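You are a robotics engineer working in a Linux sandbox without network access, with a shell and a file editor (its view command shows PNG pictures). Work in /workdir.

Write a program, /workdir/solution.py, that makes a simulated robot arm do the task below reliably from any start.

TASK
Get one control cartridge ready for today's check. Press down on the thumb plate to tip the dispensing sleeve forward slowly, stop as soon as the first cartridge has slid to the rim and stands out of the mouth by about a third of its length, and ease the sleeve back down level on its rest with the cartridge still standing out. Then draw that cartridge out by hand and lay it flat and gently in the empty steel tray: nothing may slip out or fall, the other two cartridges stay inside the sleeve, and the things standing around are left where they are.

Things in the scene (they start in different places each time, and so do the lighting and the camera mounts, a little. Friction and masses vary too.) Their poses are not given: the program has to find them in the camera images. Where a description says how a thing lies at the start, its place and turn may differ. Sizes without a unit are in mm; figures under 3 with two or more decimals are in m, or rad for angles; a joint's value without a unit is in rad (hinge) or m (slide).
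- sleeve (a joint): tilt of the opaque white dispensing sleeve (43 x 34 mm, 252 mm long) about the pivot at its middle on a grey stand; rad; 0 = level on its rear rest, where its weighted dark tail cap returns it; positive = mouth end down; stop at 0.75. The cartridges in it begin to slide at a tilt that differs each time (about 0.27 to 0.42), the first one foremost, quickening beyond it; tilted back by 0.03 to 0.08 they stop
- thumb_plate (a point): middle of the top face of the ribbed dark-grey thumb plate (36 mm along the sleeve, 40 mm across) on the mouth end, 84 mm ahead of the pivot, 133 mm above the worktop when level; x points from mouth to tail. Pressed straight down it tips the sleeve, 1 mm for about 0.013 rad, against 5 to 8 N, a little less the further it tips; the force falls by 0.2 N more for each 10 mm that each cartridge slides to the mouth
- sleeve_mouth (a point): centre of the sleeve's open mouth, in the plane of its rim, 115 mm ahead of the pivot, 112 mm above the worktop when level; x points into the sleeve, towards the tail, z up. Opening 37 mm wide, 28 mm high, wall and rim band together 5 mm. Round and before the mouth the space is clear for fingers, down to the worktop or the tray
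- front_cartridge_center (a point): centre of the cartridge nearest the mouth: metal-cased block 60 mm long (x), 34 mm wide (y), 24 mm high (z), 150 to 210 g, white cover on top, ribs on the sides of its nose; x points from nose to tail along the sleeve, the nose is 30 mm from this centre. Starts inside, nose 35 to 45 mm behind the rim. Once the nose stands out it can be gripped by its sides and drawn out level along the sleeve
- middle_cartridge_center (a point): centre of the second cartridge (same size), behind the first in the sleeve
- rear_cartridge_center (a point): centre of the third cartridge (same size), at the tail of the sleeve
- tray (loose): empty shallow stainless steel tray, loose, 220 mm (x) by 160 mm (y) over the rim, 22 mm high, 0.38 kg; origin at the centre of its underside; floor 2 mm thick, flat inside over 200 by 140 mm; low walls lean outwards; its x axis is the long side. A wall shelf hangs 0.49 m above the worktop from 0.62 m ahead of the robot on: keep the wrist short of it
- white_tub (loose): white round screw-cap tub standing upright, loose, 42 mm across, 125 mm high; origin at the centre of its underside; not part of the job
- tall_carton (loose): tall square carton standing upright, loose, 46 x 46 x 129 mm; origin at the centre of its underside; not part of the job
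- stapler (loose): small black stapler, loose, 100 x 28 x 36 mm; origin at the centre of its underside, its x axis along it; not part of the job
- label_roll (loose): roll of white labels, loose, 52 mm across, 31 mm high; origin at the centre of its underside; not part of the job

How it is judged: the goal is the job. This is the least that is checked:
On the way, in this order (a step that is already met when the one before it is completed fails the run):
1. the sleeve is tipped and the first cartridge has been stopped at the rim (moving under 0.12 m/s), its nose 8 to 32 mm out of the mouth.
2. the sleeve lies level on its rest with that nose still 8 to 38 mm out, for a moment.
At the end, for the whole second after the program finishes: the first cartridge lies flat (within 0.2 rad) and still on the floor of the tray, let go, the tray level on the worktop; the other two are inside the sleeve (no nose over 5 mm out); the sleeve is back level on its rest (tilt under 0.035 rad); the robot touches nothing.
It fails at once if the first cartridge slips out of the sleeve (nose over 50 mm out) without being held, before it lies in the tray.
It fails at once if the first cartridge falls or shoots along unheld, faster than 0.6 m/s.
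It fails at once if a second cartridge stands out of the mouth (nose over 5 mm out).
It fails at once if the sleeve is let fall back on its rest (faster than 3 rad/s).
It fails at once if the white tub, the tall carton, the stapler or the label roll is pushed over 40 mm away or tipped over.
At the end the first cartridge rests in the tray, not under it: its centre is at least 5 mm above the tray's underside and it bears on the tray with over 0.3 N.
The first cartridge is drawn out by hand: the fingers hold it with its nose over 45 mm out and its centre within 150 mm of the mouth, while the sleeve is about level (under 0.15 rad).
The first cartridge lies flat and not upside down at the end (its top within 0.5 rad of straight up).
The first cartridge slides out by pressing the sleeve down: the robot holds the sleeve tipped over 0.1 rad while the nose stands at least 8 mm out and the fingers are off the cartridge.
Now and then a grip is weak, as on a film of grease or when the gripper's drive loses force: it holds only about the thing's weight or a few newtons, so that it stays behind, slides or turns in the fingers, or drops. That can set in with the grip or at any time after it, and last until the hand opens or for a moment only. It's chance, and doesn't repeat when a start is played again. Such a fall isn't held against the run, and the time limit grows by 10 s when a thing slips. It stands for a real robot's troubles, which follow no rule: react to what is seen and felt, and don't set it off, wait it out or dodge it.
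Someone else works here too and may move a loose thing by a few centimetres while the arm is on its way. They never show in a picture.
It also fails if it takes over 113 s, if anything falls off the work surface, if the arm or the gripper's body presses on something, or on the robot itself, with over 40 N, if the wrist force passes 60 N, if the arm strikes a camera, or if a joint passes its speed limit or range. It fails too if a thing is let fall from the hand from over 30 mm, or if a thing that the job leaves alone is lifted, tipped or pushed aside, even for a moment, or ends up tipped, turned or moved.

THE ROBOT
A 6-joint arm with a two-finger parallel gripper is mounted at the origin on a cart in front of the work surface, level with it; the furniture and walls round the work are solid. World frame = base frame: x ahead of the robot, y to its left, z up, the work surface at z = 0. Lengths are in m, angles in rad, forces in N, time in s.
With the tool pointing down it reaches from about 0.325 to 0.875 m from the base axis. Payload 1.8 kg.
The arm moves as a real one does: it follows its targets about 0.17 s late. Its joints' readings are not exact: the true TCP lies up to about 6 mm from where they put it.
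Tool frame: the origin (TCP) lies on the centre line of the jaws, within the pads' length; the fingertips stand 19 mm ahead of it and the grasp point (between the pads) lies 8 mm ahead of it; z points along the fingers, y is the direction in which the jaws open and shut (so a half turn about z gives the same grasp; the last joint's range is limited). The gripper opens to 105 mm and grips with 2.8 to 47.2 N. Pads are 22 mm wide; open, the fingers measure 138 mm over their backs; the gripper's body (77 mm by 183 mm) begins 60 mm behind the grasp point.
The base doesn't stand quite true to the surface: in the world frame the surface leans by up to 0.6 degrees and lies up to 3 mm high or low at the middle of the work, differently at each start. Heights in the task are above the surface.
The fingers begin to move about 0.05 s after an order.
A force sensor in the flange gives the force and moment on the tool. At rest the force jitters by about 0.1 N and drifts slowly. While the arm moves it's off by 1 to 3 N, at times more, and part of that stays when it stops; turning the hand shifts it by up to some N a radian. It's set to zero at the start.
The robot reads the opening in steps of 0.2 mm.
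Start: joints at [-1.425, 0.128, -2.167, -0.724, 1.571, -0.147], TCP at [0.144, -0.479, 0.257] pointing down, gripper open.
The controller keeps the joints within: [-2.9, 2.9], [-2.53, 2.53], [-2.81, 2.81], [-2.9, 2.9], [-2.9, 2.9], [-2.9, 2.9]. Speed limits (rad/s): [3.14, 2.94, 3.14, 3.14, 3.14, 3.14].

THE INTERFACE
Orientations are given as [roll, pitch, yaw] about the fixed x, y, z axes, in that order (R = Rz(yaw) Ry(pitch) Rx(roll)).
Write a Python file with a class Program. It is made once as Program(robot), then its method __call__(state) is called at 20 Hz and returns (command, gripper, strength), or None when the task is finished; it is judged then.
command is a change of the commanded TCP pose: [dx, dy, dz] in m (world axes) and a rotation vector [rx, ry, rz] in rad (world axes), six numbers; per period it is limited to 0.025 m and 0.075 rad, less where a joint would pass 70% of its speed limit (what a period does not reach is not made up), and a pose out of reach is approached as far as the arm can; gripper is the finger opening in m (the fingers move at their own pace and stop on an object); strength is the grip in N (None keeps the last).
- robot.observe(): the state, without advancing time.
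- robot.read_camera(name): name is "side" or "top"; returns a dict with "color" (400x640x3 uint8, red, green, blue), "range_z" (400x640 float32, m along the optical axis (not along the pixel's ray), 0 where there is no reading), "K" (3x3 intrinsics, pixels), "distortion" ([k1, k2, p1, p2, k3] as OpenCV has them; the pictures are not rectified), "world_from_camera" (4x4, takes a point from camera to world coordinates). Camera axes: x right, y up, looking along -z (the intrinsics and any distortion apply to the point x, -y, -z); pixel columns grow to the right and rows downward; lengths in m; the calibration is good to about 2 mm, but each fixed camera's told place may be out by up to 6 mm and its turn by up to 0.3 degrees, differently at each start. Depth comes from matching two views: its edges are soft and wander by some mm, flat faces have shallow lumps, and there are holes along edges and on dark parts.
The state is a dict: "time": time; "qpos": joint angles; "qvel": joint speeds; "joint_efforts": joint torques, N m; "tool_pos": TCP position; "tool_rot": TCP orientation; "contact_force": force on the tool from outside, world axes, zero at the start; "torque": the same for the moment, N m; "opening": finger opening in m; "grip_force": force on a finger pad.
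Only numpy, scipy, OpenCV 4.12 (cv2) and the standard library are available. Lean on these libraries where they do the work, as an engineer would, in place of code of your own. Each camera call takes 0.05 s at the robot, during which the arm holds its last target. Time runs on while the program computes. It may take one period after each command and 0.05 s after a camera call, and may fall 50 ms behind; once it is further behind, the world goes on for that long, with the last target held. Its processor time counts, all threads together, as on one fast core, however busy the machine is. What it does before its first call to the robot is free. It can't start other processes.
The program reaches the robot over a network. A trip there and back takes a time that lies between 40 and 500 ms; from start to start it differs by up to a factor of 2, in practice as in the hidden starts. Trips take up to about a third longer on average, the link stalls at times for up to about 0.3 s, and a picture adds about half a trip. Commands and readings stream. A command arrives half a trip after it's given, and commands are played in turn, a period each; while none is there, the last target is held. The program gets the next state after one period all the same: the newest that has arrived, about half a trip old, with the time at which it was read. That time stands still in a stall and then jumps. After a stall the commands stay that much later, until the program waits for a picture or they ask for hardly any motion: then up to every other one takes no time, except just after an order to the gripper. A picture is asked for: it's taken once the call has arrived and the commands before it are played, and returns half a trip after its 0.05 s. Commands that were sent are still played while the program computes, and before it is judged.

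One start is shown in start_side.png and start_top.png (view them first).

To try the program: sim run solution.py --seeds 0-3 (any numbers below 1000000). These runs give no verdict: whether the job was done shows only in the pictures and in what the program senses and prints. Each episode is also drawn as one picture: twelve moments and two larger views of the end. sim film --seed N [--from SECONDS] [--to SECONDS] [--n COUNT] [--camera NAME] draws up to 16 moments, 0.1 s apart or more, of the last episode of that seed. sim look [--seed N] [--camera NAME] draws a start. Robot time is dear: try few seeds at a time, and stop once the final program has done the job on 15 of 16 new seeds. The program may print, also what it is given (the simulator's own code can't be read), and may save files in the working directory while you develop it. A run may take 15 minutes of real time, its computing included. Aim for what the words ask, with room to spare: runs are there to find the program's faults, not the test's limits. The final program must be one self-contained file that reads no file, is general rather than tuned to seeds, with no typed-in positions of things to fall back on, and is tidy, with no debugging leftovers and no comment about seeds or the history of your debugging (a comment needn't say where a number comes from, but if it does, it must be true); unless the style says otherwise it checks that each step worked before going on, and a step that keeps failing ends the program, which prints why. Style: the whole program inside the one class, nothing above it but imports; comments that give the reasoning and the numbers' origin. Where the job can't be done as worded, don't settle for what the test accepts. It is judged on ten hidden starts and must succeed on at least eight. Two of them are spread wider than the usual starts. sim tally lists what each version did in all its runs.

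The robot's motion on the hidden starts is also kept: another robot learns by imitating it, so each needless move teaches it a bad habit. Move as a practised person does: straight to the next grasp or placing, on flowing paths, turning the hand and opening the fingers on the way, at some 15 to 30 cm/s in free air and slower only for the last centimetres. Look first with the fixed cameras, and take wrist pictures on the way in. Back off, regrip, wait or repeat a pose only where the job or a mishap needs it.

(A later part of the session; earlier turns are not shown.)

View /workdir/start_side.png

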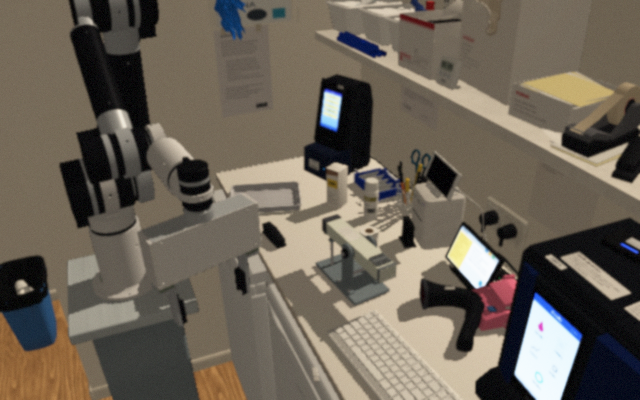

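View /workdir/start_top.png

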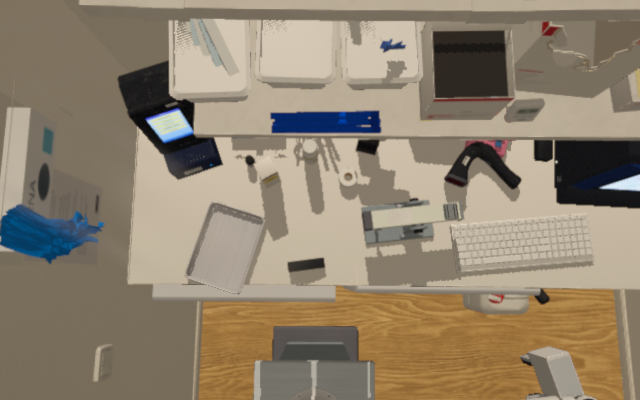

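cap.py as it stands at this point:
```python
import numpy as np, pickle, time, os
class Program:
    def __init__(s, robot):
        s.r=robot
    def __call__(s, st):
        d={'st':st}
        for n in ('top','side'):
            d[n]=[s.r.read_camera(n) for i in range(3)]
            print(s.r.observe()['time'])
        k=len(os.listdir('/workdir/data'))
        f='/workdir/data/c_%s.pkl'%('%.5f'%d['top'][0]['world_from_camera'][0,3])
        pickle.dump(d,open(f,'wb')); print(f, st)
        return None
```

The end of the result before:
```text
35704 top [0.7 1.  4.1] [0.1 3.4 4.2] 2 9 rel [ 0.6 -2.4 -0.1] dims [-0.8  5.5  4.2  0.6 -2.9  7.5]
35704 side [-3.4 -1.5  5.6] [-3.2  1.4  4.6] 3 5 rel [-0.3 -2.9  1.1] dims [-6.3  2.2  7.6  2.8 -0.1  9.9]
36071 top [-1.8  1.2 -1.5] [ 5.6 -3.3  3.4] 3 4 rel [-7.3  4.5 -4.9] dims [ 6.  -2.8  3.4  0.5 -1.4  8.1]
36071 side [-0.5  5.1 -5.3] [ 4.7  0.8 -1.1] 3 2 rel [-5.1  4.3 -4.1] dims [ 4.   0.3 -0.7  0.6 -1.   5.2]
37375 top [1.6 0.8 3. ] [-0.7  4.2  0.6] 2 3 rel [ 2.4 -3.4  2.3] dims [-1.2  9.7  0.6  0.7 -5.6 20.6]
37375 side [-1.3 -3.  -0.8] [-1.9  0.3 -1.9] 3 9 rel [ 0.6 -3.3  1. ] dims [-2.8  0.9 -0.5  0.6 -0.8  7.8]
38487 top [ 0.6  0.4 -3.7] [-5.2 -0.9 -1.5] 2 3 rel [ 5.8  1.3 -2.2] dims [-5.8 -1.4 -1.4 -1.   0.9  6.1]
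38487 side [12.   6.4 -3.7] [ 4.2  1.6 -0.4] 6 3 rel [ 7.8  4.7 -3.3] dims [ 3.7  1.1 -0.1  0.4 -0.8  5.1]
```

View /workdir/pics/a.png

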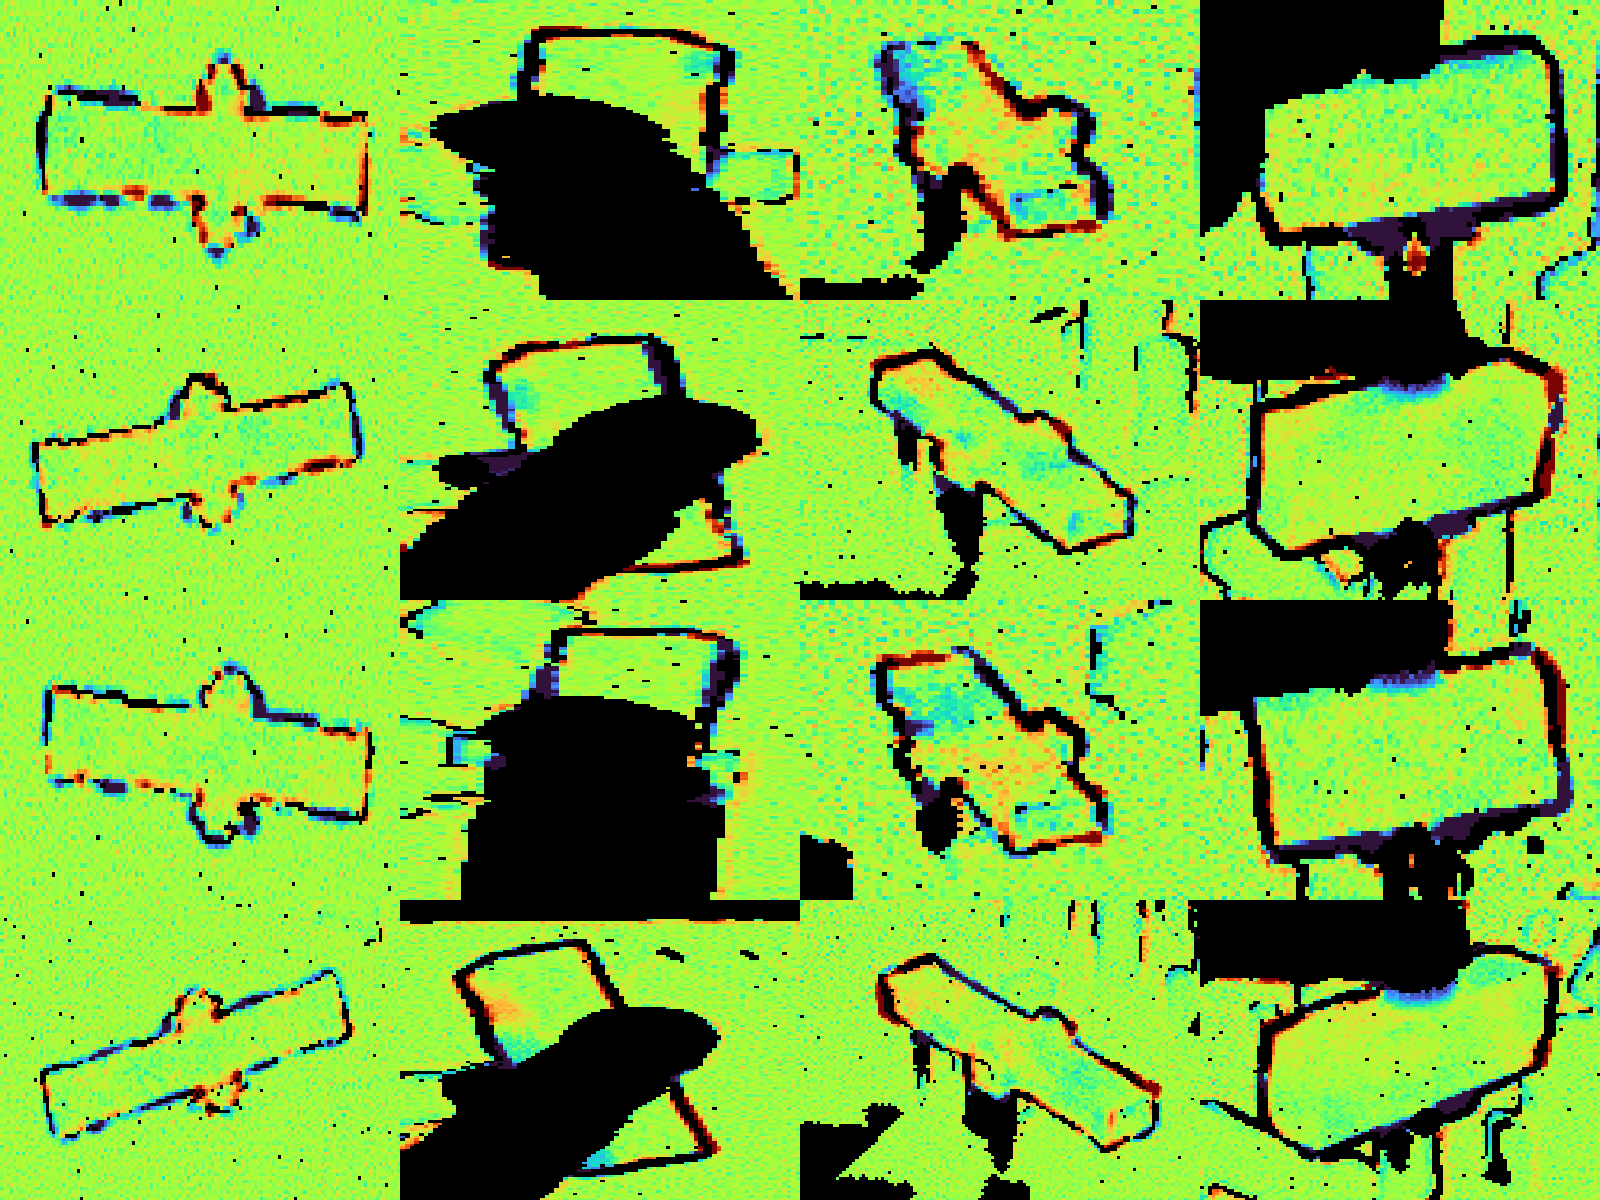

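```bash
cd /workdir; cat > solution.py <<'E'
import itertools
from types import SimpleNamespace

import cv2
import numpy as np
from scipy import ndimage
from scipy.interpolate import BSpline
from scipy.optimize import brentq, least_squares
from scipy.spatial import cKDTree
from scipy.spatial.transform import Rotation


class Program:
    """Tips the sleeve until the first cartridge stands out, draws it and lays it in the tray.

    The job is a generator that yields one command a period. Things are measured by fitting
    box models to the depth pictures. The hand is measured in the same pictures, which takes
    out the errors of the camera mounts and of the joint readings together.
    """

    class Failed(Exception):
        """A step that cannot be brought off; the message says why."""

    DT = 0.05
    UP = np.array([0.0, 0.0, 1.0])

    # Boxes as x, y and z ranges. The sleeve's frame is at its pivot, x towards the mouth.
    # Sizes are the task's; cap, band, bearings and hand were measured in the pictures.
    MOUTH = 1e-3 * np.array([
        [[60, 115], [-21.5, 21.5], [14, 17]], [[60, 115], [-21.5, 21.5], [-17, -14]],     # walls
        [[60, 115], [18.5, 21.5], [-17, 17]], [[60, 115], [-21.5, -18.5], [-17, 17]],
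        [[108, 115], [-23.5, 23.5], [14, 19]], [[108, 115], [-23.5, 23.5], [-19, -14]],   # band
        [[108, 115], [18.5, 23.5], [-19, 19]], [[108, 115], [-23.5, -18.5], [-19, 19]],
        [[66, 102], [-20, 20], [17, 21]]])                                                # plate
    SLEEVE = np.concatenate([MOUTH, 1e-3 * np.array([
        [[-115, 60], [-21.5, 21.5], [-17, 17]], [[-137, -115], [-23.5, 23.5], [-19, 19]],  # tube, cap
        [[-18, 18], [-36, 36], [-18, 16]], [[-11, 11], [-44, 44], [-11, 13]]])])           # bearings
    CARTRIDGE = 1e-3 * np.array([[[-30, 30], [-17, 17], [-12, 12]]])
    HAND = 1e-3 * np.array([[[-22, 22], [-91, 91], [-157, -71]]])       # body, in the tool frame
    PIVOT_HEIGHT = 0.112
    RIM = 0.115             # ahead of the pivot
    PLATE_TOP = 0.021       # above the pivot
    TIP = 0.019             # fingertips ahead of the TCP
    PAD = 0.011             # half a pad's width
    PRESS_AT = 0.088
    LEVER = 0.080

    CREEP = 0.004
    BRAKE = 0.05
    SLIDE_GAIN = 10.4

    def __init__(self, robot):
        self.robot = robot
        self.rays = {}
        self.job = self.run()

    def __call__(self, state):
        self.state = state
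        try:
            return next(self.job, None)
        except self.Failed as reason:
            print(f"Stopped at {state['time']:.1f} s: {reason}")
            return None

    def note(self, *a):
        pass

    def run(self):
        self.pos = np.array(self.state["tool_pos"])
        self.rot = Rotation.from_euler("xyz", self.state["tool_rot"])
        self.opening, self.strength = 0.0, 20.0
        self.survey()
        yield from self.reach_plate()
        yield from self.slide_out()
        yield from self.ease_level()
        yield from self.draw()
        yield from self.carry()
        yield from self.lay_down()

    # ------------------------------------------------------------------ motion

    def step(self, pos, rot=None):
        rot = self.rot if rot is None else rot
        command = np.r_[pos - self.pos, (rot * self.rot.inv()).as_rotvec()]
        self.pos, self.rot = np.array(pos), rot
        return command, self.opening, self.strength

    def hold(self, seconds):
        for _ in range(round(seconds / self.DT)):
            yield self.step(self.pos)

    def ease(self, seconds):
        """Shares of a move, one a period, that start and end at rest."""
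        count = max(2, int(np.ceil(seconds / self.DT)))
        return np.sin(np.pi / 2 * np.arange(1, count + 1) / count) ** 2

    def move(self, *points, rot=None, speed=0.22):
        """One flowing move to the last point, rounding the corners at the others."""
        corners = np.array([self.pos, *points])
        degree = min(2, len(points))
        knots = np.r_[[0] * degree, np.linspace(0, 1, len(corners) - degree + 1), [1] * degree]
        path = BSpline(knots, corners, degree)(np.linspace(0, 1, 200))
        run = np.r_[0, np.cumsum(np.linalg.norm(np.diff(path, axis=0), axis=1))]
        start = self.rot
        turn = np.zeros(3) if rot is None else (rot * start.inv()).as_rotvec()
        # The root keeps short moves under 0.8 m/s^2; 0.8 rad/s peaks below the limit on turns.
        seconds = max(run[-1] / speed, 2.5 * np.sqrt(run[-1]), np.linalg.norm(turn) / 0.8)
        for share in self.ease(seconds):
            pos = np.array([np.interp(share * run[-1], run, axis) for axis in path.T])
            yield self.step(pos, Rotation.from_rotvec(share * turn) * start)

    @staticmethod
    def pointing_down(yaw):
        return Rotation.from_euler("xyz", [np.pi, 0, yaw])

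    def force(self):
        return np.array(self.state["contact_force"])

    # ------------------------------------------------------------------ seeing

    def look(self, name):
        shot = self.robot.read_camera(name)
        self.state = self.robot.observe()
        pose = np.array(shot["world_from_camera"])
        view = SimpleNamespace(name=name, depth=shot["range_z"], color=shot["color"],
                               K=np.array(shot["K"]), lens=np.array(shot["distortion"]),
                               eye=pose[:3, 3], axes=pose[:3, :3] * [1, -1, -1])
        if name not in self.rays:
            rows, cols = view.depth.shape
            pixels = np.dstack(np.meshgrid(np.arange(cols), np.arange(rows))).astype(np.float32)
            flat = cv2.undistortPoints(pixels.reshape(-1, 1, 2), view.K, view.lens)
            rays = np.dstack([flat.reshape(rows, cols, 2), np.ones((rows, cols))])
            self.rays[name] = (rays @ view.axes.T).astype(np.float32)
        view.rays = self.rays[name]
        view.points = view.rays * view.depth[..., None] + view.eye.astype(np.float32)
        return view

    @staticmethod
    def project(view, points):
        local = (points - view.eye) @ view.axes
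        return cv2.projectPoints(local, np.zeros(3), np.zeros(3), view.K, view.lens)[0][:, 0]

    @staticmethod
    def render(parts, eye, rays):
        """Depth of the nearest box along each ray (slab method). A part is (boxes, rot, pos)."""
        depth = np.full(rays.shape[0] * rays.shape[1], np.inf, np.float32)
        for boxes, rot, pos in parts:
            inverse = rot.as_matrix().T.astype(np.float32)
            slope = 1 / (inverse @ rays.reshape(-1, 3).T + np.float32(1e-12))
            for box in (boxes - (inverse @ (eye - pos))[:, None]).astype(np.float32):
                low, high = box[:, :1] * slope, box[:, 1:] * slope
                enter, leave = np.minimum(low, high).max(0), np.maximum(low, high).min(0)
                depth = np.where((enter < leave) & (enter < depth), enter, depth)
        return depth.reshape(rays.shape[:2])

    def comparer(self, view, boxes, rot, pos):
        """A function giving the misfit, pixel by pixel, of a model that lies about these boxes."""
        low, high = boxes[..., 0].min(0), boxes[..., 1].max(0)
        corners = np.array(list(itertools.product(*zip(low - 0.02, high + 0.02))))
        pixels = self.project(view, rot.apply(corners) + pos).clip(0).astype(int)
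        (left, top), (right, bottom) = pixels.min(0), pixels.max(0) + 1
        window = np.s_[top:bottom, left:right]
        depth = view.depth[window]
        local = (view.points[window] - pos) @ rot.as_matrix()
        # 14 mm covers the errors of camera mount and arm together.
        own = ((local > low - 0.014) & (local < high + 0.014)).all(-1)
        if own.sum() < 30:
            return None

        def nearest(known):
            return depth[tuple(ndimage.distance_transform_edt(~known, False or None, False, True))]

        # Soft edges mix a thing with what lies behind, so the model is drawn on that backdrop.
        # Whatever adjoins or hides the thing is left out.
        backdrop = nearest((depth > 0) & ~ndimage.binary_dilation(own, iterations=3))
        behind = nearest(own) + 0.03
        other = (depth > 0) & ~own & (backdrop < behind)
        used = (depth > 0) & ~ndimage.binary_dilation(other, iterations=2)
        backdrop = cv2.resize(np.maximum(backdrop, behind), None, fx=2, fy=2)
        rays = cv2.resize(view.rays[window], None, fx=2, fy=2)
        # Readings scatter by about 4 mm and edges wander by about 0.7 pixel.
        steep = np.hypot(*np.gradient(cv2.GaussianBlur(nearest(depth > 0), (0, 0), 0.7)))
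        scatter = np.hypot(0.004, 0.7 * cv2.dilate(steep, np.ones((3, 3))))

        def misfit(*parts):
            drawn = np.minimum(self.render(parts, view.eye, rays), backdrop)
            drawn = cv2.resize(drawn, depth.shape[::-1], interpolation=cv2.INTER_AREA)
            return ((cv2.GaussianBlur(drawn, (0, 0), 0.7) - depth) / scatter)[used].astype(float)

        return misfit

    @staticmethod
    def cost(misfit):
        return np.log1p((misfit / 2) ** 2).sum()

    def fit(self, misfit, starts):
        """Robust least squares from the best of the starts. Unknowns are scaled like mm."""
        start = np.array(min(starts, key=lambda x: self.cost(misfit(np.array(x, float)))), float)

        def slopes(x):      # Steps of a whole mm, since the drawing changes by half pixels.
            return np.stack([(misfit(x + e) - misfit(x - e)) / 2 for e in np.eye(len(x))], 1)

        return start + least_squares(lambda d: misfit(start + d), 0 * start, lambda d: slopes(start + d),
                                     loss="soft_l1", x_scale=3.0, ftol=1e-3, max_nfev=12).x

    def height(self, points):
        """Above the worktop, for points of the top camera."""
        return points[..., 2] - points[..., :2] @ self.table[:2] - self.table[2]

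    @staticmethod
    def in_reach(points):
        radius = np.hypot(points[..., 0], points[..., 1])
        return (points[..., 0] > 0.25) & (radius > 0.3) & (radius < 0.875)

    def survey(self):
        top, side = self.look("top"), self.look("side")
        flat = top.points[self.in_reach(top.points) & (abs(top.points[..., 2]) < 0.025)][::10]
        self.table = least_squares(lambda p: flat[:, :2] @ p[:2] + p[2] - flat[:, 2], np.zeros(3),
                                   loss="cauchy", f_scale=0.004).x
        pivot, yaw = self.find_sleeve(top)
        misfit = self.comparer(top, self.SLEEVE, Rotation.from_euler("z", yaw), pivot)
        x = self.fit(lambda x: misfit((self.SLEEVE, Rotation.from_euler("z", yaw + x[3] / 100),
                                       pivot + x[:3] / 1e3)), [np.zeros(4)])
        pivot, self.yaw = pivot + x[:3] / 1e3, yaw + x[3] / 100
        self.frame = Rotation.from_euler("z", self.yaw)
        self.ahead = self.frame.apply([1, 0, 0])
        self.pivot_seen = {"top": pivot,
                           "side": pivot + self.shift(side, self.SLEEVE, self.frame, pivot)}
        self.pivot = pivot.copy()
        self.first_top = top
        self.tray = self.find_tray(top)
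        self.note("survey", self.pivot_seen, self.yaw, self.tray)

    def shift(self, view, boxes, rot, pos):
        """How far from pos this camera sees a thing."""
        misfit = self.comparer(view, boxes, rot, pos)
        if misfit is None:
            raise self.Failed(f"the {view.name} camera does not show the sleeve or the hand")
        starts = [view.axes @ [a, b, 0] for a, b in itertools.product((-7, 0, 7), repeat=2)]
        return self.fit(lambda x: misfit((boxes, rot, pos + x / 1e3)), starts) / 1e3

    def find_sleeve(self, top):
        """Pivot and heading of the one bar, 252 mm long, whose top is 130 mm above the worktop."""
        level = self.in_reach(top.points) & (abs(self.height(top.points) - 0.13) < 0.018)
        labels, _ = ndimage.label(ndimage.binary_opening(level))
        for label in np.flatnonzero(np.bincount(labels.ravel())[1:] > 1000) + 1:
            points = top.points[labels == label].astype(float)
            middle = points.mean(0)
            axis = np.r_[np.linalg.eigh(np.cov(points[:, :2].T))[1][:, 1], 0]
            along, across = (points - middle) @ axis, (points - middle) @ np.cross(self.UP, axis)
            low, high = np.percentile(along, [0.5, 99.5])
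            if abs(high - low - 0.25) > 0.025 or across.std() > 0.022:
                continue
            # The cap is dark for 22 mm and white follows; at the mouth end the dark plate
            # covers 13 to 49 mm.
            grey = top.color[labels == label].mean(1)
            ends = [grey[abs(along - at) < 0.009].mean() for at in (low + 0.037, high - 0.037)]
            sign = 1 if ends[1] < ends[0] else -1
            pivot = middle + axis * ((low + high) / 2 + sign * 0.011) - 0.017 * self.UP
            return pivot, np.arctan2(sign * axis[1], sign * axis[0])
        raise self.Failed("the sleeve is not to be seen")

    def find_tray(self, top):
        """Centre and heading of the tray: a raised rim round a flat floor in the height map."""
        cell, corner = 0.004, np.array([0.2, -0.8])
        heights = self.height(top.points)
        low = self.in_reach(top.points) & (heights > -0.015) & (heights < 0.03)
        index = tuple(((top.points[low][:, :2] - corner) / cell).round().astype(int).clip(0, 399).T)
        total, count = np.zeros((2, 180, 400), np.float32)
        np.add.at(total, index, heights[low].astype(np.float32))
        np.add.at(count, index, np.float32(1))
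        # From -1 on the worktop to +1 on the blurred rim; hidden cells count for nothing.
        raised = np.where(count > 0, (total / count.clip(1) / 0.007 - 1).clip(-1, 1), 0)
        x, y = np.mgrid[-38:39, -38:39] * cell
        best = (-np.inf,)
        for yaw in np.radians(np.arange(-90, 90, 4)):
            c, s = np.cos(yaw), np.sin(yaw)
            out = np.maximum(abs(c * x + s * y) - 0.107, abs(c * y - s * x) - 0.077)
            rim, floor = abs(out) < 0.003, (out < -0.01) & (out > -0.03)
            kernel = (rim / rim.sum() - floor / floor.sum()) / 2
            _, score, _, at = cv2.minMaxLoc(cv2.filter2D(raised, -1, kernel, borderType=cv2.BORDER_CONSTANT))
            best = max(best, (score, at[::-1], yaw))
        self.note("tray score", best)
        if best[0] < 0.3:
            raise self.Failed("the tray is not to be seen")
        centre = np.r_[corner + cell * np.array(best[1]), 0]
        return centre - self.height(centre) * self.UP, best[2]

    def hand_shift(self, view):
        return self.shift(view, self.HAND, Rotation.from_euler("xyz", self.state["tool_rot"]),
                          np.array(self.state["tool_pos"]))

    def see_nose(self, tilt):
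        """How far the nose stands out, from the side camera, which looks into the mouth."""
        view = self.look("side")
        rot, pivot = self.frame * Rotation.from_euler("y", tilt), self.pivot_seen["side"]
        around = np.array([[[0.112, 0.155], [-0.02, 0.02], [-0.015, 0.015]]])
        misfit = self.comparer(view, around, rot, pivot)
        if misfit is None:
            raise self.Failed("the mouth of the sleeve is not to be seen")

        def with_nose(x):
            origin = pivot + rot.apply(x[1:]) / 1e3
            centre = origin + rot.apply([self.RIM + x[0] / 1e3 - 0.03, 0, -0.002])
            return np.r_[misfit((self.MOUTH, rot, origin), (self.CARTRIDGE, rot, centre)),
                         np.repeat(x[1:] / [2, 4, 4], 12)]

        x = self.fit(with_nose, [[nose, 0, 0, 0] for nose in range(-40, 55, 5)])
        self.note("nose", tilt, x)
        return x[0] / 1e3

    # ------------------------------------------------------------------ tipping

    def on_plate(self, tilt):
        """TCP position with the fingertips' rear edge kept on one spot of the tilted plate."""
        spot = Rotation.from_euler("y", tilt).apply([self.LEVER, 0, self.PLATE_TOP])
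        return self.pivot + self.frame.apply(spot + [self.PRESS_AT - self.LEVER, 0, self.TIP])

    def tilt(self):
        """The sleeve's tilt as it follows from the height of the fingertips on the plate."""
        height = self.state["tool_pos"][2] - self.TIP - self.pivot[2]
        return (np.arctan2(self.PLATE_TOP, self.LEVER)
                - np.arcsin(height / np.hypot(self.PLATE_TOP, self.LEVER)))

    def press(self, tilt):
        self.ordered = tilt
        if self.state["time"] > self.trace[-1][0]:
            self.trace.append((self.state["time"], self.tilt(), self.force()[2]))
        return self.step(self.on_plate(tilt) - self.sag)

    def press_to(self, tilt, seconds):
        start = self.ordered
        for share in self.ease(seconds):
            yield self.press(start + share * (tilt - start))

    def new_trace(self):
        self.trace = [(self.state["time"], self.tilt(), self.force()[2])]

    def reach_plate(self):
        hover = self.on_plate(0) + 0.018 * self.UP
        above = hover + 0.06 * self.UP
        # The straight line may pass nearer to the base than the arm can reach: bow it outwards.
        middle = (self.pos + above) / 2
        middle[:2] *= max(1, 0.42 / np.hypot(*middle[:2]))
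        yield from self.move(middle, above, hover, rot=self.pointing_down(self.yaw))
        yield from self.hold(0.15)
        self.offset = {name: self.hand_shift(self.look(name)) for name in ("top", "side")}
        top, side = (self.pivot_seen[name] - self.offset[name] for name in ("top", "side"))
        self.note("hand", self.offset, "disagree", self.frame.inv().apply(top - side) * 1e3)
        if np.linalg.norm(top - side) > 0.015:
            raise self.Failed("the cameras disagree on where the sleeve is")
        self.pivot = (top + side) / 2
        self.sag = self.state["tool_pos"] - self.pos
        free = self.force()[2]
        yield from self.move(self.on_plate(0) - self.sag + 0.005 * self.UP)
        while self.force()[2] - free < 3:
            if self.tilt() > 0.12:
                raise self.Failed("the fingers did not meet the thumb plate")
            yield self.step(self.pos - 0.012 * self.DT * self.UP)
        self.note("touch", self.state["tool_pos"] - self.on_plate(0), self.sag)
        self.pivot[2] = self.state["tool_pos"][2] - self.TIP - self.PLATE_TOP + 0.0005
        self.ordered = (self.on_plate(0) - self.sag - self.pos)[2] / self.LEVER

    def sliding(self):
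        """Whether the force has just begun to fall as a sliding cartridge makes it fall."""
        time, _, force = np.array(self.trace[-80:]).T
        if len(time) < 20:
            return False
        shape = (1 + (time - time[-1]) / 1.4).clip(0) ** 3
        shape -= shape.mean()
        return -(shape @ force) / (shape @ shape) > 0.33

    def travel(self, times, tilts, onset):
        """How far a cartridge that starts to slide at the tilt onset goes over this course."""
        gained = np.cumsum(np.interp(np.arange(times[0], times[-1], 0.01), times, tilts) - onset)
        speed = self.SLIDE_GAIN * 0.01 * (gained - np.minimum.accumulate(gained.clip(max=0)))
        return 0.01 * speed.sum()

    def slide_out(self):
        self.new_trace()
        yield from self.press_to(0.255, 1.5)
        nose = -0.04
        while True:
            for _ in range(8):
                yield self.press(self.ordered + self.CREEP * self.DT)
            self.new_trace()
            while not self.sliding():
                if self.tilt() > 0.5:
                    raise self.Failed("the cartridge does not slide")
                yield self.press(self.ordered + self.CREEP * self.DT)
            reached, give = self.ordered, self.ordered - self.tilt()
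            self.note("felt", reached, self.tilt())
            yield self.press(reached - 0.05)
            for _ in range(9):
                yield self.press(reached - 0.08)
            seen = self.see_nose(reached - give - 0.075)
            if seen > -0.02:
                break
            yield from self.press_to(reached - 0.008, 0.7)
        self.trace.append((self.state["time"], self.tilt(), 0))
        times, tilts, _ = np.array(self.trace[-200:]).T
        onset = brentq(lambda a: self.travel(times, tilts, a) - (seen - nose), 0, 1)
        self.note("onset", onset, give)
        onset += give
        nose = seen
        for _ in range(8):
            if nose > 0.016:
                break
            rest = onset - self.BRAKE
            yield from self.press_to(rest, 0.1)
            times = np.arange(1, 29) * self.DT
            bump = np.sin(np.pi * times / times[-1]) ** 2
            wanted = min(0.8 * (0.021 - nose), 0.018)
            size = brentq(lambda a: self.travel(times, rest + a * bump, onset) - wanted, 0, 0.2)
            self.new_trace()
            for tilt in np.r_[rest + size * bump, [rest] * 2]:
                yield self.press(tilt)
            seen = self.see_nose(rest - give)
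            moved = max(seen - nose, 0.001)
            new = brentq(lambda a: self.travel(times, rest + size * bump, a) - moved, 0, 1)
            tt, ti, _ = np.array(self.trace).T
            self.note("nudge", wanted, seen - nose, "cmd onset", onset, new, "meas onset", brentq(lambda a: self.travel(tt, ti, a) - moved, 0, 1), "peak", rest + size, ti.max())
            onset, nose = new, seen
        self.nose = nose

    def ease_level(self):
        yield from self.press_to(-0.07, 1.8)
        self.nose = self.see_nose(0)

    # ------------------------------------------------------------------ drawing and placing

    def draw(self):
        along = max(self.PAD + 0.004, self.nose - self.PAD)
        grasp = self.pivot + self.ahead * (self.RIM + along) + (self.TIP - 0.010) * self.UP - self.sag
        self.opening = 0.066
        yield from self.move(np.r_[grasp[:2], self.pos[2] + 0.005], grasp, speed=0.06)
        self.opening, self.strength = 0.0, 40.0
        for _ in range(40):
            yield self.step(self.pos)
            if self.state["grip_force"] > 15:
                break
        self.note("grip", self.state["opening"], self.state["grip_force"], self.force())
        self.reach = along - self.nose + 0.03
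        yield from self.move(self.pos + self.ahead * (0.072 - self.nose) + 0.001 * self.UP, speed=0.05)
        self.note("drawn", self.state["opening"], self.state["grip_force"], self.force())

    def carry(self):
        spot = self.tray[0] - self.offset["top"] + self.ahead * self.reach
        hover = spot + (self.TIP + 0.075) * self.UP
        if (hover - self.pos) @ self.ahead < 0:
            z = self.pivot[2] + 0.1
            yield from self.move(np.r_[self.pos[:2], z - 0.03], np.r_[self.pos[:2], z], np.r_[hover[:2], z], hover)
        else:
            yield from self.move(hover)

    def lay_down(self):
        yield from self.hold(0.15)
        top = self.look("top")
        self.look("side")
        self.tray = self.find_tray(top)
        offset = self.hand_shift(top)
        self.note("over tray", self.tray, offset, self.state["opening"], self.state["grip_force"])
        self.sag = self.state["tool_pos"] - self.pos
        spot = self.tray[0] - offset + self.ahead * self.reach + (0.006 + self.TIP) * self.UP
        free = self.force()[2]
        yield from self.move(spot - self.sag + 0.003 * self.UP)
        while self.force()[2] - free < 3 and self.pos[2] > spot[2] - 0.012:
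            yield self.step(self.pos - 0.006 * self.DT * self.UP)
        self.note("down", self.state["tool_pos"] - spot)
        yield self.step(self.state["tool_pos"] - self.sag)
        self.opening = 0.06
        yield from self.hold(0.4)
        yield from self.move(self.pos + 0.08 * self.UP)
        self.look("side")
E
cat > mk.sh <<'E'
#!/bin/bash
# builds dev.py = solution + logging wrapper (+ optional extra)
sed 's/^class Program:/class Base:/' solution.py > dev.py; cat wrap.py >> dev.py; [ -n "$1" ] && cat $1 >> dev.py; true
E
chmod +x mk.sh; cat > wrap.py <<'E'

import pickle,traceback
np.set_printoptions(precision=4,suppress=True,linewidth=200,legacy='1.25')
class Tap:
    def __init__(s,r,L): s.r=r;s.L=L
    def observe(s): return s.r.observe()
    def read_camera(s,n):
        c=s.r.read_camera(n);s.L.append((n,dict(c,st=s.r.observe())));return c
class Program(Base):
    def __init__(s,r): s.L=[];super().__init__(Tap(r,s.L))
    def note(s,*a):
        s.L.append(('note',(s.state['time'],)+a));print('%.2f'%s.state['time'],*[round(x,4) if isinstance(x,float) else x for x in a])
    def __call__(s,st):
        try: o=super().__call__(st)
        except Exception: print(traceback.format_exc());o=None
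        s.L.append(('st',dict(st,cmd=s.pos.copy())))
        if o is None or st['time']>110:
            k='%.5f'%s.L[0][1]['world_from_camera'][0,3];print('log',k)
            pics=[i for i,x in enumerate(s.L) if x[0] in('top','side')];drop=set(pics[4:-28])
            with open('/workdir/data/r_%s.pkl'%k,'wb') as f:
                for i,x in enumerate(s.L):
                    if i not in drop: pickle.dump(x,f)
            return None
        return o
E
cat > truth.py <<'E'
_e=Base.ease_level
def ease_level(s):
    yield from _e(s)
    p=s.pos.copy()
    yield from s.move(p+[0,0,.05],p+[0,0,.05]+s.ahead*(.16 if p[1]<0 else -.1))
    yield from s.hold(.2)
    s.look('top');s.note('truth')
    yield from s.move(p+[0,0,.05],p)
Program.ease_level=ease_level
E
./mk.sh truth.py; sim run dev.py --seeds 0-3
```

```text
seed 0: ran (46.38 s, 0.54 s of it while the program computed)
  peaks (forces smoothed over 0.04 s; joint_speed as a share of its limit): {'wrist_N': 37.72, 'joint_speed': 0.33}
  printed:
    0.65 tray score (0.6796233057975769, (74, 168), 0.24434609527920614)
    0.65 survey {'top': array([0.5012, 0.1678, 0.1149]), 'side': array([0.4975, 0.1705, 0.1112])} -1.6604 (array([ 0.496 , -0.128 ,  0.0017]), 0.24434609527920614)
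    5.06 hand {'top': array([0.0033, 0.0006, 0.0021]), 'side': array([ 0.0007,  0.001 , -0.003 ])} disagree [ 2.105   1.2697 -1.3386]
    6.40 touch [ 0.0007  0.0002 -0.0014] [-0.0003 -0.0006  0.0008]
    13.07 felt 0.2756 0.2542
    13.99 nose 0.1792 [-18.7804  -0.4133   0.2539  -0.8764]
    13.99 onset 0.2505 0.0214
    16.02 nose 0.2005 [-17.1819  -0.4512  -0.3407  -1.8556]
    16.02 nudge 0.018 0.0016 cmd onset 0.2719 0.2823 meas onset 0.2671 peak 0.2871 0.2696
    17.97 nose 0.2109 [-17.5588   0.2636  -0.2021  -1.9472]
    17.97 nudge 0.018 -0.0004 cmd onset 0.2823 0.2936 meas onset 0.2777 peak 0.2975 0.2792
    19.96 nose 0.2222 [-14.0822  -0.4775   0.3063  -1.2157]
    19.96 nudge 0.018 0.0035 cmd onset 0.2936 0.3018 meas onset 0.2878 peak 0.3088 0.2924
    21.98 nose 0.2304 [-14.0664  -0.2521   0.5263  -1.7867]
    21.98 nudge 0.018 0.0 cmd onset 0.3018 0.3132 meas onset 0.2987 peak 0.317 0.3
    24.01 nose 0.2418 [-10.0891   0.0361   0.7452  -1.8735]
    24.01 nudge 0.018 0.004 cmd onset 0.3132 0.3209 meas onset 0.305 peak 0.3283 0.311
    26.04 nose 0.2495 [-14.7585  -0.9567  -0.5357  -2.3322]
    26.04 nudge 0.018 -0.0047 cmd onset 0.3209 0.3323 meas onset 0.317 peak 0.3361 0.3193
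    28.08 nose 0.2608 [-12.134   -0.4358   0.9334  -1.8435]
    28.08 nudge 0.018 0.0026 cmd onset 0.3323 0.3413 meas onset 0.3267 peak 0.3474 0.3309
    30.15 nose 0.2699 [-14.5219  -1.0017   1.0716  -1.9756]
    30.15 nudge 0.018 -0.0024 cmd onset 0.3413 0.3527 meas onset 0.3354 peak 0.3565 0.3392
    32.56 nose 0 [-33.4227  -0.0968   0.1157   2.2781]
    34.06 truth
    38.12 grip 0.0004 0.0 [ 2.6132 -1.2496  0.6804]
    40.26 drawn 0.0004 0.0 [ 2.5069 -0.6528  0.4217]
    42.18 tray score (0.47750258445739746, (74, 169), 0.24434609527920614)
    42.18 over tray (array([ 0.496 , -0.124 ,  0.0017]), 0.24434609527920614) [0.0018 0.0007 0.0011] 0.0004 0.0
    43.27 down [-0.0033 -0.0039  0.0121]
    log 0.37375
seed 1: stopped at 47.83 s: the force at the wrist passed 60 N (47.83 s, 0.75 s of it while the program computed)
  peaks (forces smoothed over 0.04 s; joint_speed as a share of its limit): {'wrist_N': 77.75, 'joint_speed': 0.55}
  printed:
    0.42 tray score (0.6521692276000977, (75, 277), 0.24434609527920614)
    0.42 survey {'top': array([ 0.5289, -0.2314,  0.1084]), 'side': array([ 0.5384, -0.2414,  0.1082])} -1.2867 (array([ 0.5   ,  0.308 , -0.0001]), 0.24434609527920614)
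    3.72 hand {'top': array([-0.0036,  0.0049, -0.0008]), 'side': array([ 0.0028, -0.0029, -0.0006])} disagree [-2.9711 -2.3242  0.4034]
    4.78 touch [-0.0002  0.0015 -0.0008] [ 0.0008 -0.0013  0.0029]
    14.91 felt 0.2896 0.2771
    15.69 nose 0.2021 [-9.5988 -0.3229 -2.3623 -3.3859]
    15.69 onset 0.2733 0.0125
    17.64 nose 0.2233 [-7.03   -0.3688 -1.0732 -6.5377]
    17.64 nudge 0.018 0.0026 cmd onset 0.2858 0.295 meas onset 0.2852 peak 0.301 0.2875
    19.51 nose 0.2325 [-7.9164 -0.5892 -2.1314 -4.6058]
    19.51 nudge 0.018 -0.0009 cmd onset 0.295 0.3063 meas onset 0.2915 peak 0.3101 0.2927
    21.41 nose 0.2438 [-6.5388 -1.2497 -1.5874 -6.1878]
    21.41 nudge 0.018 0.0014 cmd onset 0.3063 0.317 meas onset 0.3015 peak 0.3214 0.3031
    23.32 nose 0.2545 [-9.0682 -0.4133 -2.1254 -5.3471]
    23.32 nudge 0.018 -0.0025 cmd onset 0.317 0.3283 meas onset 0.3101 peak 0.3321 0.3114
    25.27 nose 0.2659 [-7.8994 -1.3179 -1.9244 -5.5121]
    25.27 nudge 0.018 0.0012 cmd onset 0.3283 0.3394 meas onset 0.3193 peak 0.3435 0.3206
    27.23 nose 0.2769 [-6.0742 -0.206  -1.4359 -4.2812]
    27.23 nudge 0.018 0.0018 cmd onset 0.3394 0.3494 meas onset 0.3265 peak 0.3545 0.3291
    29.11 nose 0.287 [-8.0037 -0.1892 -1.8497 -3.9248]
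    29.11 nudge 0.018 -0.0019 cmd onset 0.3494 0.3608 meas onset 0.3357 peak 0.3646 0.337
    31.03 nose 0.2983 [ 44.549    0.8285  -1.7998 -12.1843]
    31.03 nudge 0.018 0.0526 cmd onset 0.3608 0.3513 meas onset 0.3344 peak 0.3759 0.3475
    33.19 nose 0 [-40.      -0.9567  -3.0179   0.6128]
    34.77 truth
    38.92 grip 0.0004 0.0 [0.2014 0.1458 0.1004]
    41.27 drawn 0.0004 0.0 [0.0657 0.486  0.5146]
    45.78 tray score (0.39506030082702637, (53, 131), -1.4311699866353502)
    45.78 over tray (array([ 0.412 , -0.276 , -0.0005]), -1.4311699866353502) [-0.0015  0.0054 -0.0001] 0.0004 0.0
seed 2: ran (50.84 s, 0.51 s of it while the program computed)
  peaks (forces smoothed over 0.04 s; joint_speed as a share of its limit): {'wrist_N': 43.77, 'joint_speed': 0.33}; upsets: ['tray was moved 19 mm at 44.2 s']
  printed:
    0.63 tray score (0.6718947887420654, (74, 181), -0.17453292519943295)
    0.63 survey {'top': array([0.4916, 0.2891, 0.1161]), 'side': array([0.4896, 0.2935, 0.1177])} -1.6365 (array([ 0.496 , -0.076 ,  0.0016]), -0.17453292519943295)
    5.53 hand {'top': array([0.0034, 0.0001, 0.0038]), 'side': array([0.0018, 0.0032, 0.0041])} disagree [ 1.3296  0.4984 -1.2912]
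    7.09 touch [ 0.0004  0.0001 -0.0038] [ 0.0002 -0.0005  0.0011]
    17.74 felt 0.2916 0.2731
    18.65 nose 0.1981 [-19.0793  -0.3473   0.5708  -3.4963]
    18.65 onset 0.2695 0.0185
    20.64 nose 0.2195 [-15.8205  -0.0735   0.4659  -5.1522]
    20.64 nudge 0.018 0.0033 cmd onset 0.2881 0.2965 meas onset 0.2826 peak 0.3032 0.2875
    22.63 nose 0.2279 [-16.6387   0.0195   0.4813  -6.1375]
    22.63 nudge 0.018 -0.0008 cmd onset 0.2965 0.3078 meas onset 0.295 peak 0.3116 0.2965
    24.61 nose 0.2393 [-15.956    0.4647   0.5955  -5.5834]
    24.61 nudge 0.018 0.0007 cmd onset 0.3078 0.3192 meas onset 0.3061 peak 0.323 0.3078
    26.62 nose 0.2506 [-12.5222   0.0267   0.1953  -5.7308]
    26.62 nudge 0.018 0.0034 cmd onset 0.3192 0.3274 meas onset 0.3141 peak 0.3343 0.3188
    28.62 nose 0.2589 [-15.5577   0.3932   1.7783  -4.726 ]
    28.62 nudge 0.018 -0.003 cmd onset 0.3274 0.3387 meas onset 0.3269 peak 0.3426 0.3284
    30.62 nose 0.2702 [-15.6256   0.401    1.1158  -5.8737]
    30.62 nudge 0.018 -0.0001 cmd onset 0.3387 0.3501 meas onset 0.3374 peak 0.3539 0.339
    32.64 nose 0.2815 [-14.2679   0.245    0.9051  -7.2545]
    32.64 nudge 0.018 0.0014 cmd onset 0.3501 0.3608 meas onset 0.3473 peak 0.3652 0.3501
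    34.68 nose 0.2923 [-11.3872   0.2915   0.5199  -5.6633]
    34.68 nudge 0.018 0.0029 cmd onset 0.3608 0.3696 meas onset 0.3578 peak 0.376 0.3617
    36.88 nose 0 [-28.3115  -0.3111  -0.0085   0.9104]
    38.48 truth
    42.53 grip 0.0004 0.0 [-0.2072 -0.5104  0.3667]
    44.55 drawn 0.0004 0.0 [-0.7752 -0.18   -0.2221]
    46.75 tray score (0.3968173563480377, (78, 178), -0.17453292519943295)
    46.75 over tray (array([ 0.512 , -0.088 ,  0.0016]), -0.17453292519943295) [0.0027 0.0015 0.005 ] 0.0004 0.0
    47.86 down [-0.0042  0.0023  0.0126]
    log 0.35704
seed 3: stopped at 43.27 s: the force at the wrist passed 60 N (43.27 s, 0.57 s of it while the program computed)
  peaks (forces smoothed over 0.04 s; joint_speed as a share of its limit): {'wrist_N': 63.72, 'joint_speed': 0.26}; upsets: ['tray was moved 25 mm at 40.6 s']
  printed:
    0.54 tray score (0.6973816752433777, (63, 250), -0.3141592653589793)
    0.54 survey {'top': array([ 0.4989, -0.1146,  0.1105]), 'side': array([ 0.5028, -0.1157,  0.1068])} -1.4343 (array([ 0.452 ,  0.2   , -0.0007]), -0.3141592653589793)
    4.00 hand {'top': array([-0.0032, -0.0064,  0.006 ]), 'side': array([ 0.0011, -0.0049, -0.0006])} disagree [-2.4598  0.8169 -2.9569]
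    5.20 touch [ 0.      0.0003 -0.0006] [ 0.0003 -0.0008  0.0016]
    11.98 felt 0.276 0.2604
    12.82 nose 0.1854 [-12.0657  -0.2652   1.0356  -2.8323]
    12.82 onset 0.2563 0.0156
    14.76 nose 0.2063 [-11.9128  -0.2985   0.2729  -4.8317]
    14.76 nudge 0.018 0.0002 cmd onset 0.272 0.2833 meas onset 0.2716 peak 0.2871 0.273
    16.71 nose 0.2177 [-9.2265 -1.1855  1.0055 -3.4486]
    16.71 nudge 0.018 0.0027 cmd onset 0.2833 0.2923 meas onset 0.2793 peak 0.2984 0.2841
    18.64 nose 0.2267 [-9.0949 -0.9807  0.8045 -2.7726]
    18.64 nudge 0.018 0.0001 cmd onset 0.2923 0.3036 meas onset 0.2914 peak 0.3075 0.2928
    20.62 nose 0.238 [-7.2643 -0.9242  2.1529 -2.7348]
    20.62 nudge 0.018 0.0018 cmd onset 0.3036 0.3137 meas onset 0.3024 peak 0.3188 0.3048
    22.59 nose 0.2481 [-8.0996 -1.4552  1.6047 -4.1119]
    22.59 nudge 0.018 -0.0008 cmd onset 0.3137 0.325 meas onset 0.3129 peak 0.3288 0.3144
    24.52 nose 0.2594 [-10.486   -1.3572   0.7942  -2.9502]
    24.52 nudge 0.018 -0.0024 cmd onset 0.325 0.3364 meas onset 0.3248 peak 0.3402 0.3261
    26.50 nose 0.2707 [-9.0653 -0.8967  1.6113 -2.1741]
    26.50 nudge 0.018 0.0014 cmd onset 0.3364 0.347 meas onset 0.3353 peak 0.3515 0.3369
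    28.45 nose 0.2814 [-8.8081 -0.3805  1.4229 -3.9823]
    28.45 nudge 0.018 0.0003 cmd onset 0.347 0.3583 meas onset 0.3459 peak 0.3621 0.3471
    30.57 nose 0 [-24.7111  -0.4358  -0.1962   0.1106]
    32.23 truth
    36.44 grip 0.0004 0.0 [ 0.1481 -0.351  -0.0889]
    38.44 drawn 0.0004 0.0 [-0.3098 -0.0903 -0.2117]
    42.15 tray score (0.42460763454437256, (60, 255), -0.3141592653589793)
    42.15 over tray (array([ 0.44  ,  0.22  , -0.0008]), -0.3141592653589793) [ 0.0064 -0.0079  0.0064] 0.0004 0.0
seed 0 drawn, picture: /workdir/pics/film_16_0.png
seed 1 drawn, picture: /workdir/pics/film_16_1.png
seed 2 drawn, picture: /workdir/pics/film_16_2.png
seed 3 drawn, picture: /workdir/pics/film_16_3.png
4 run
```

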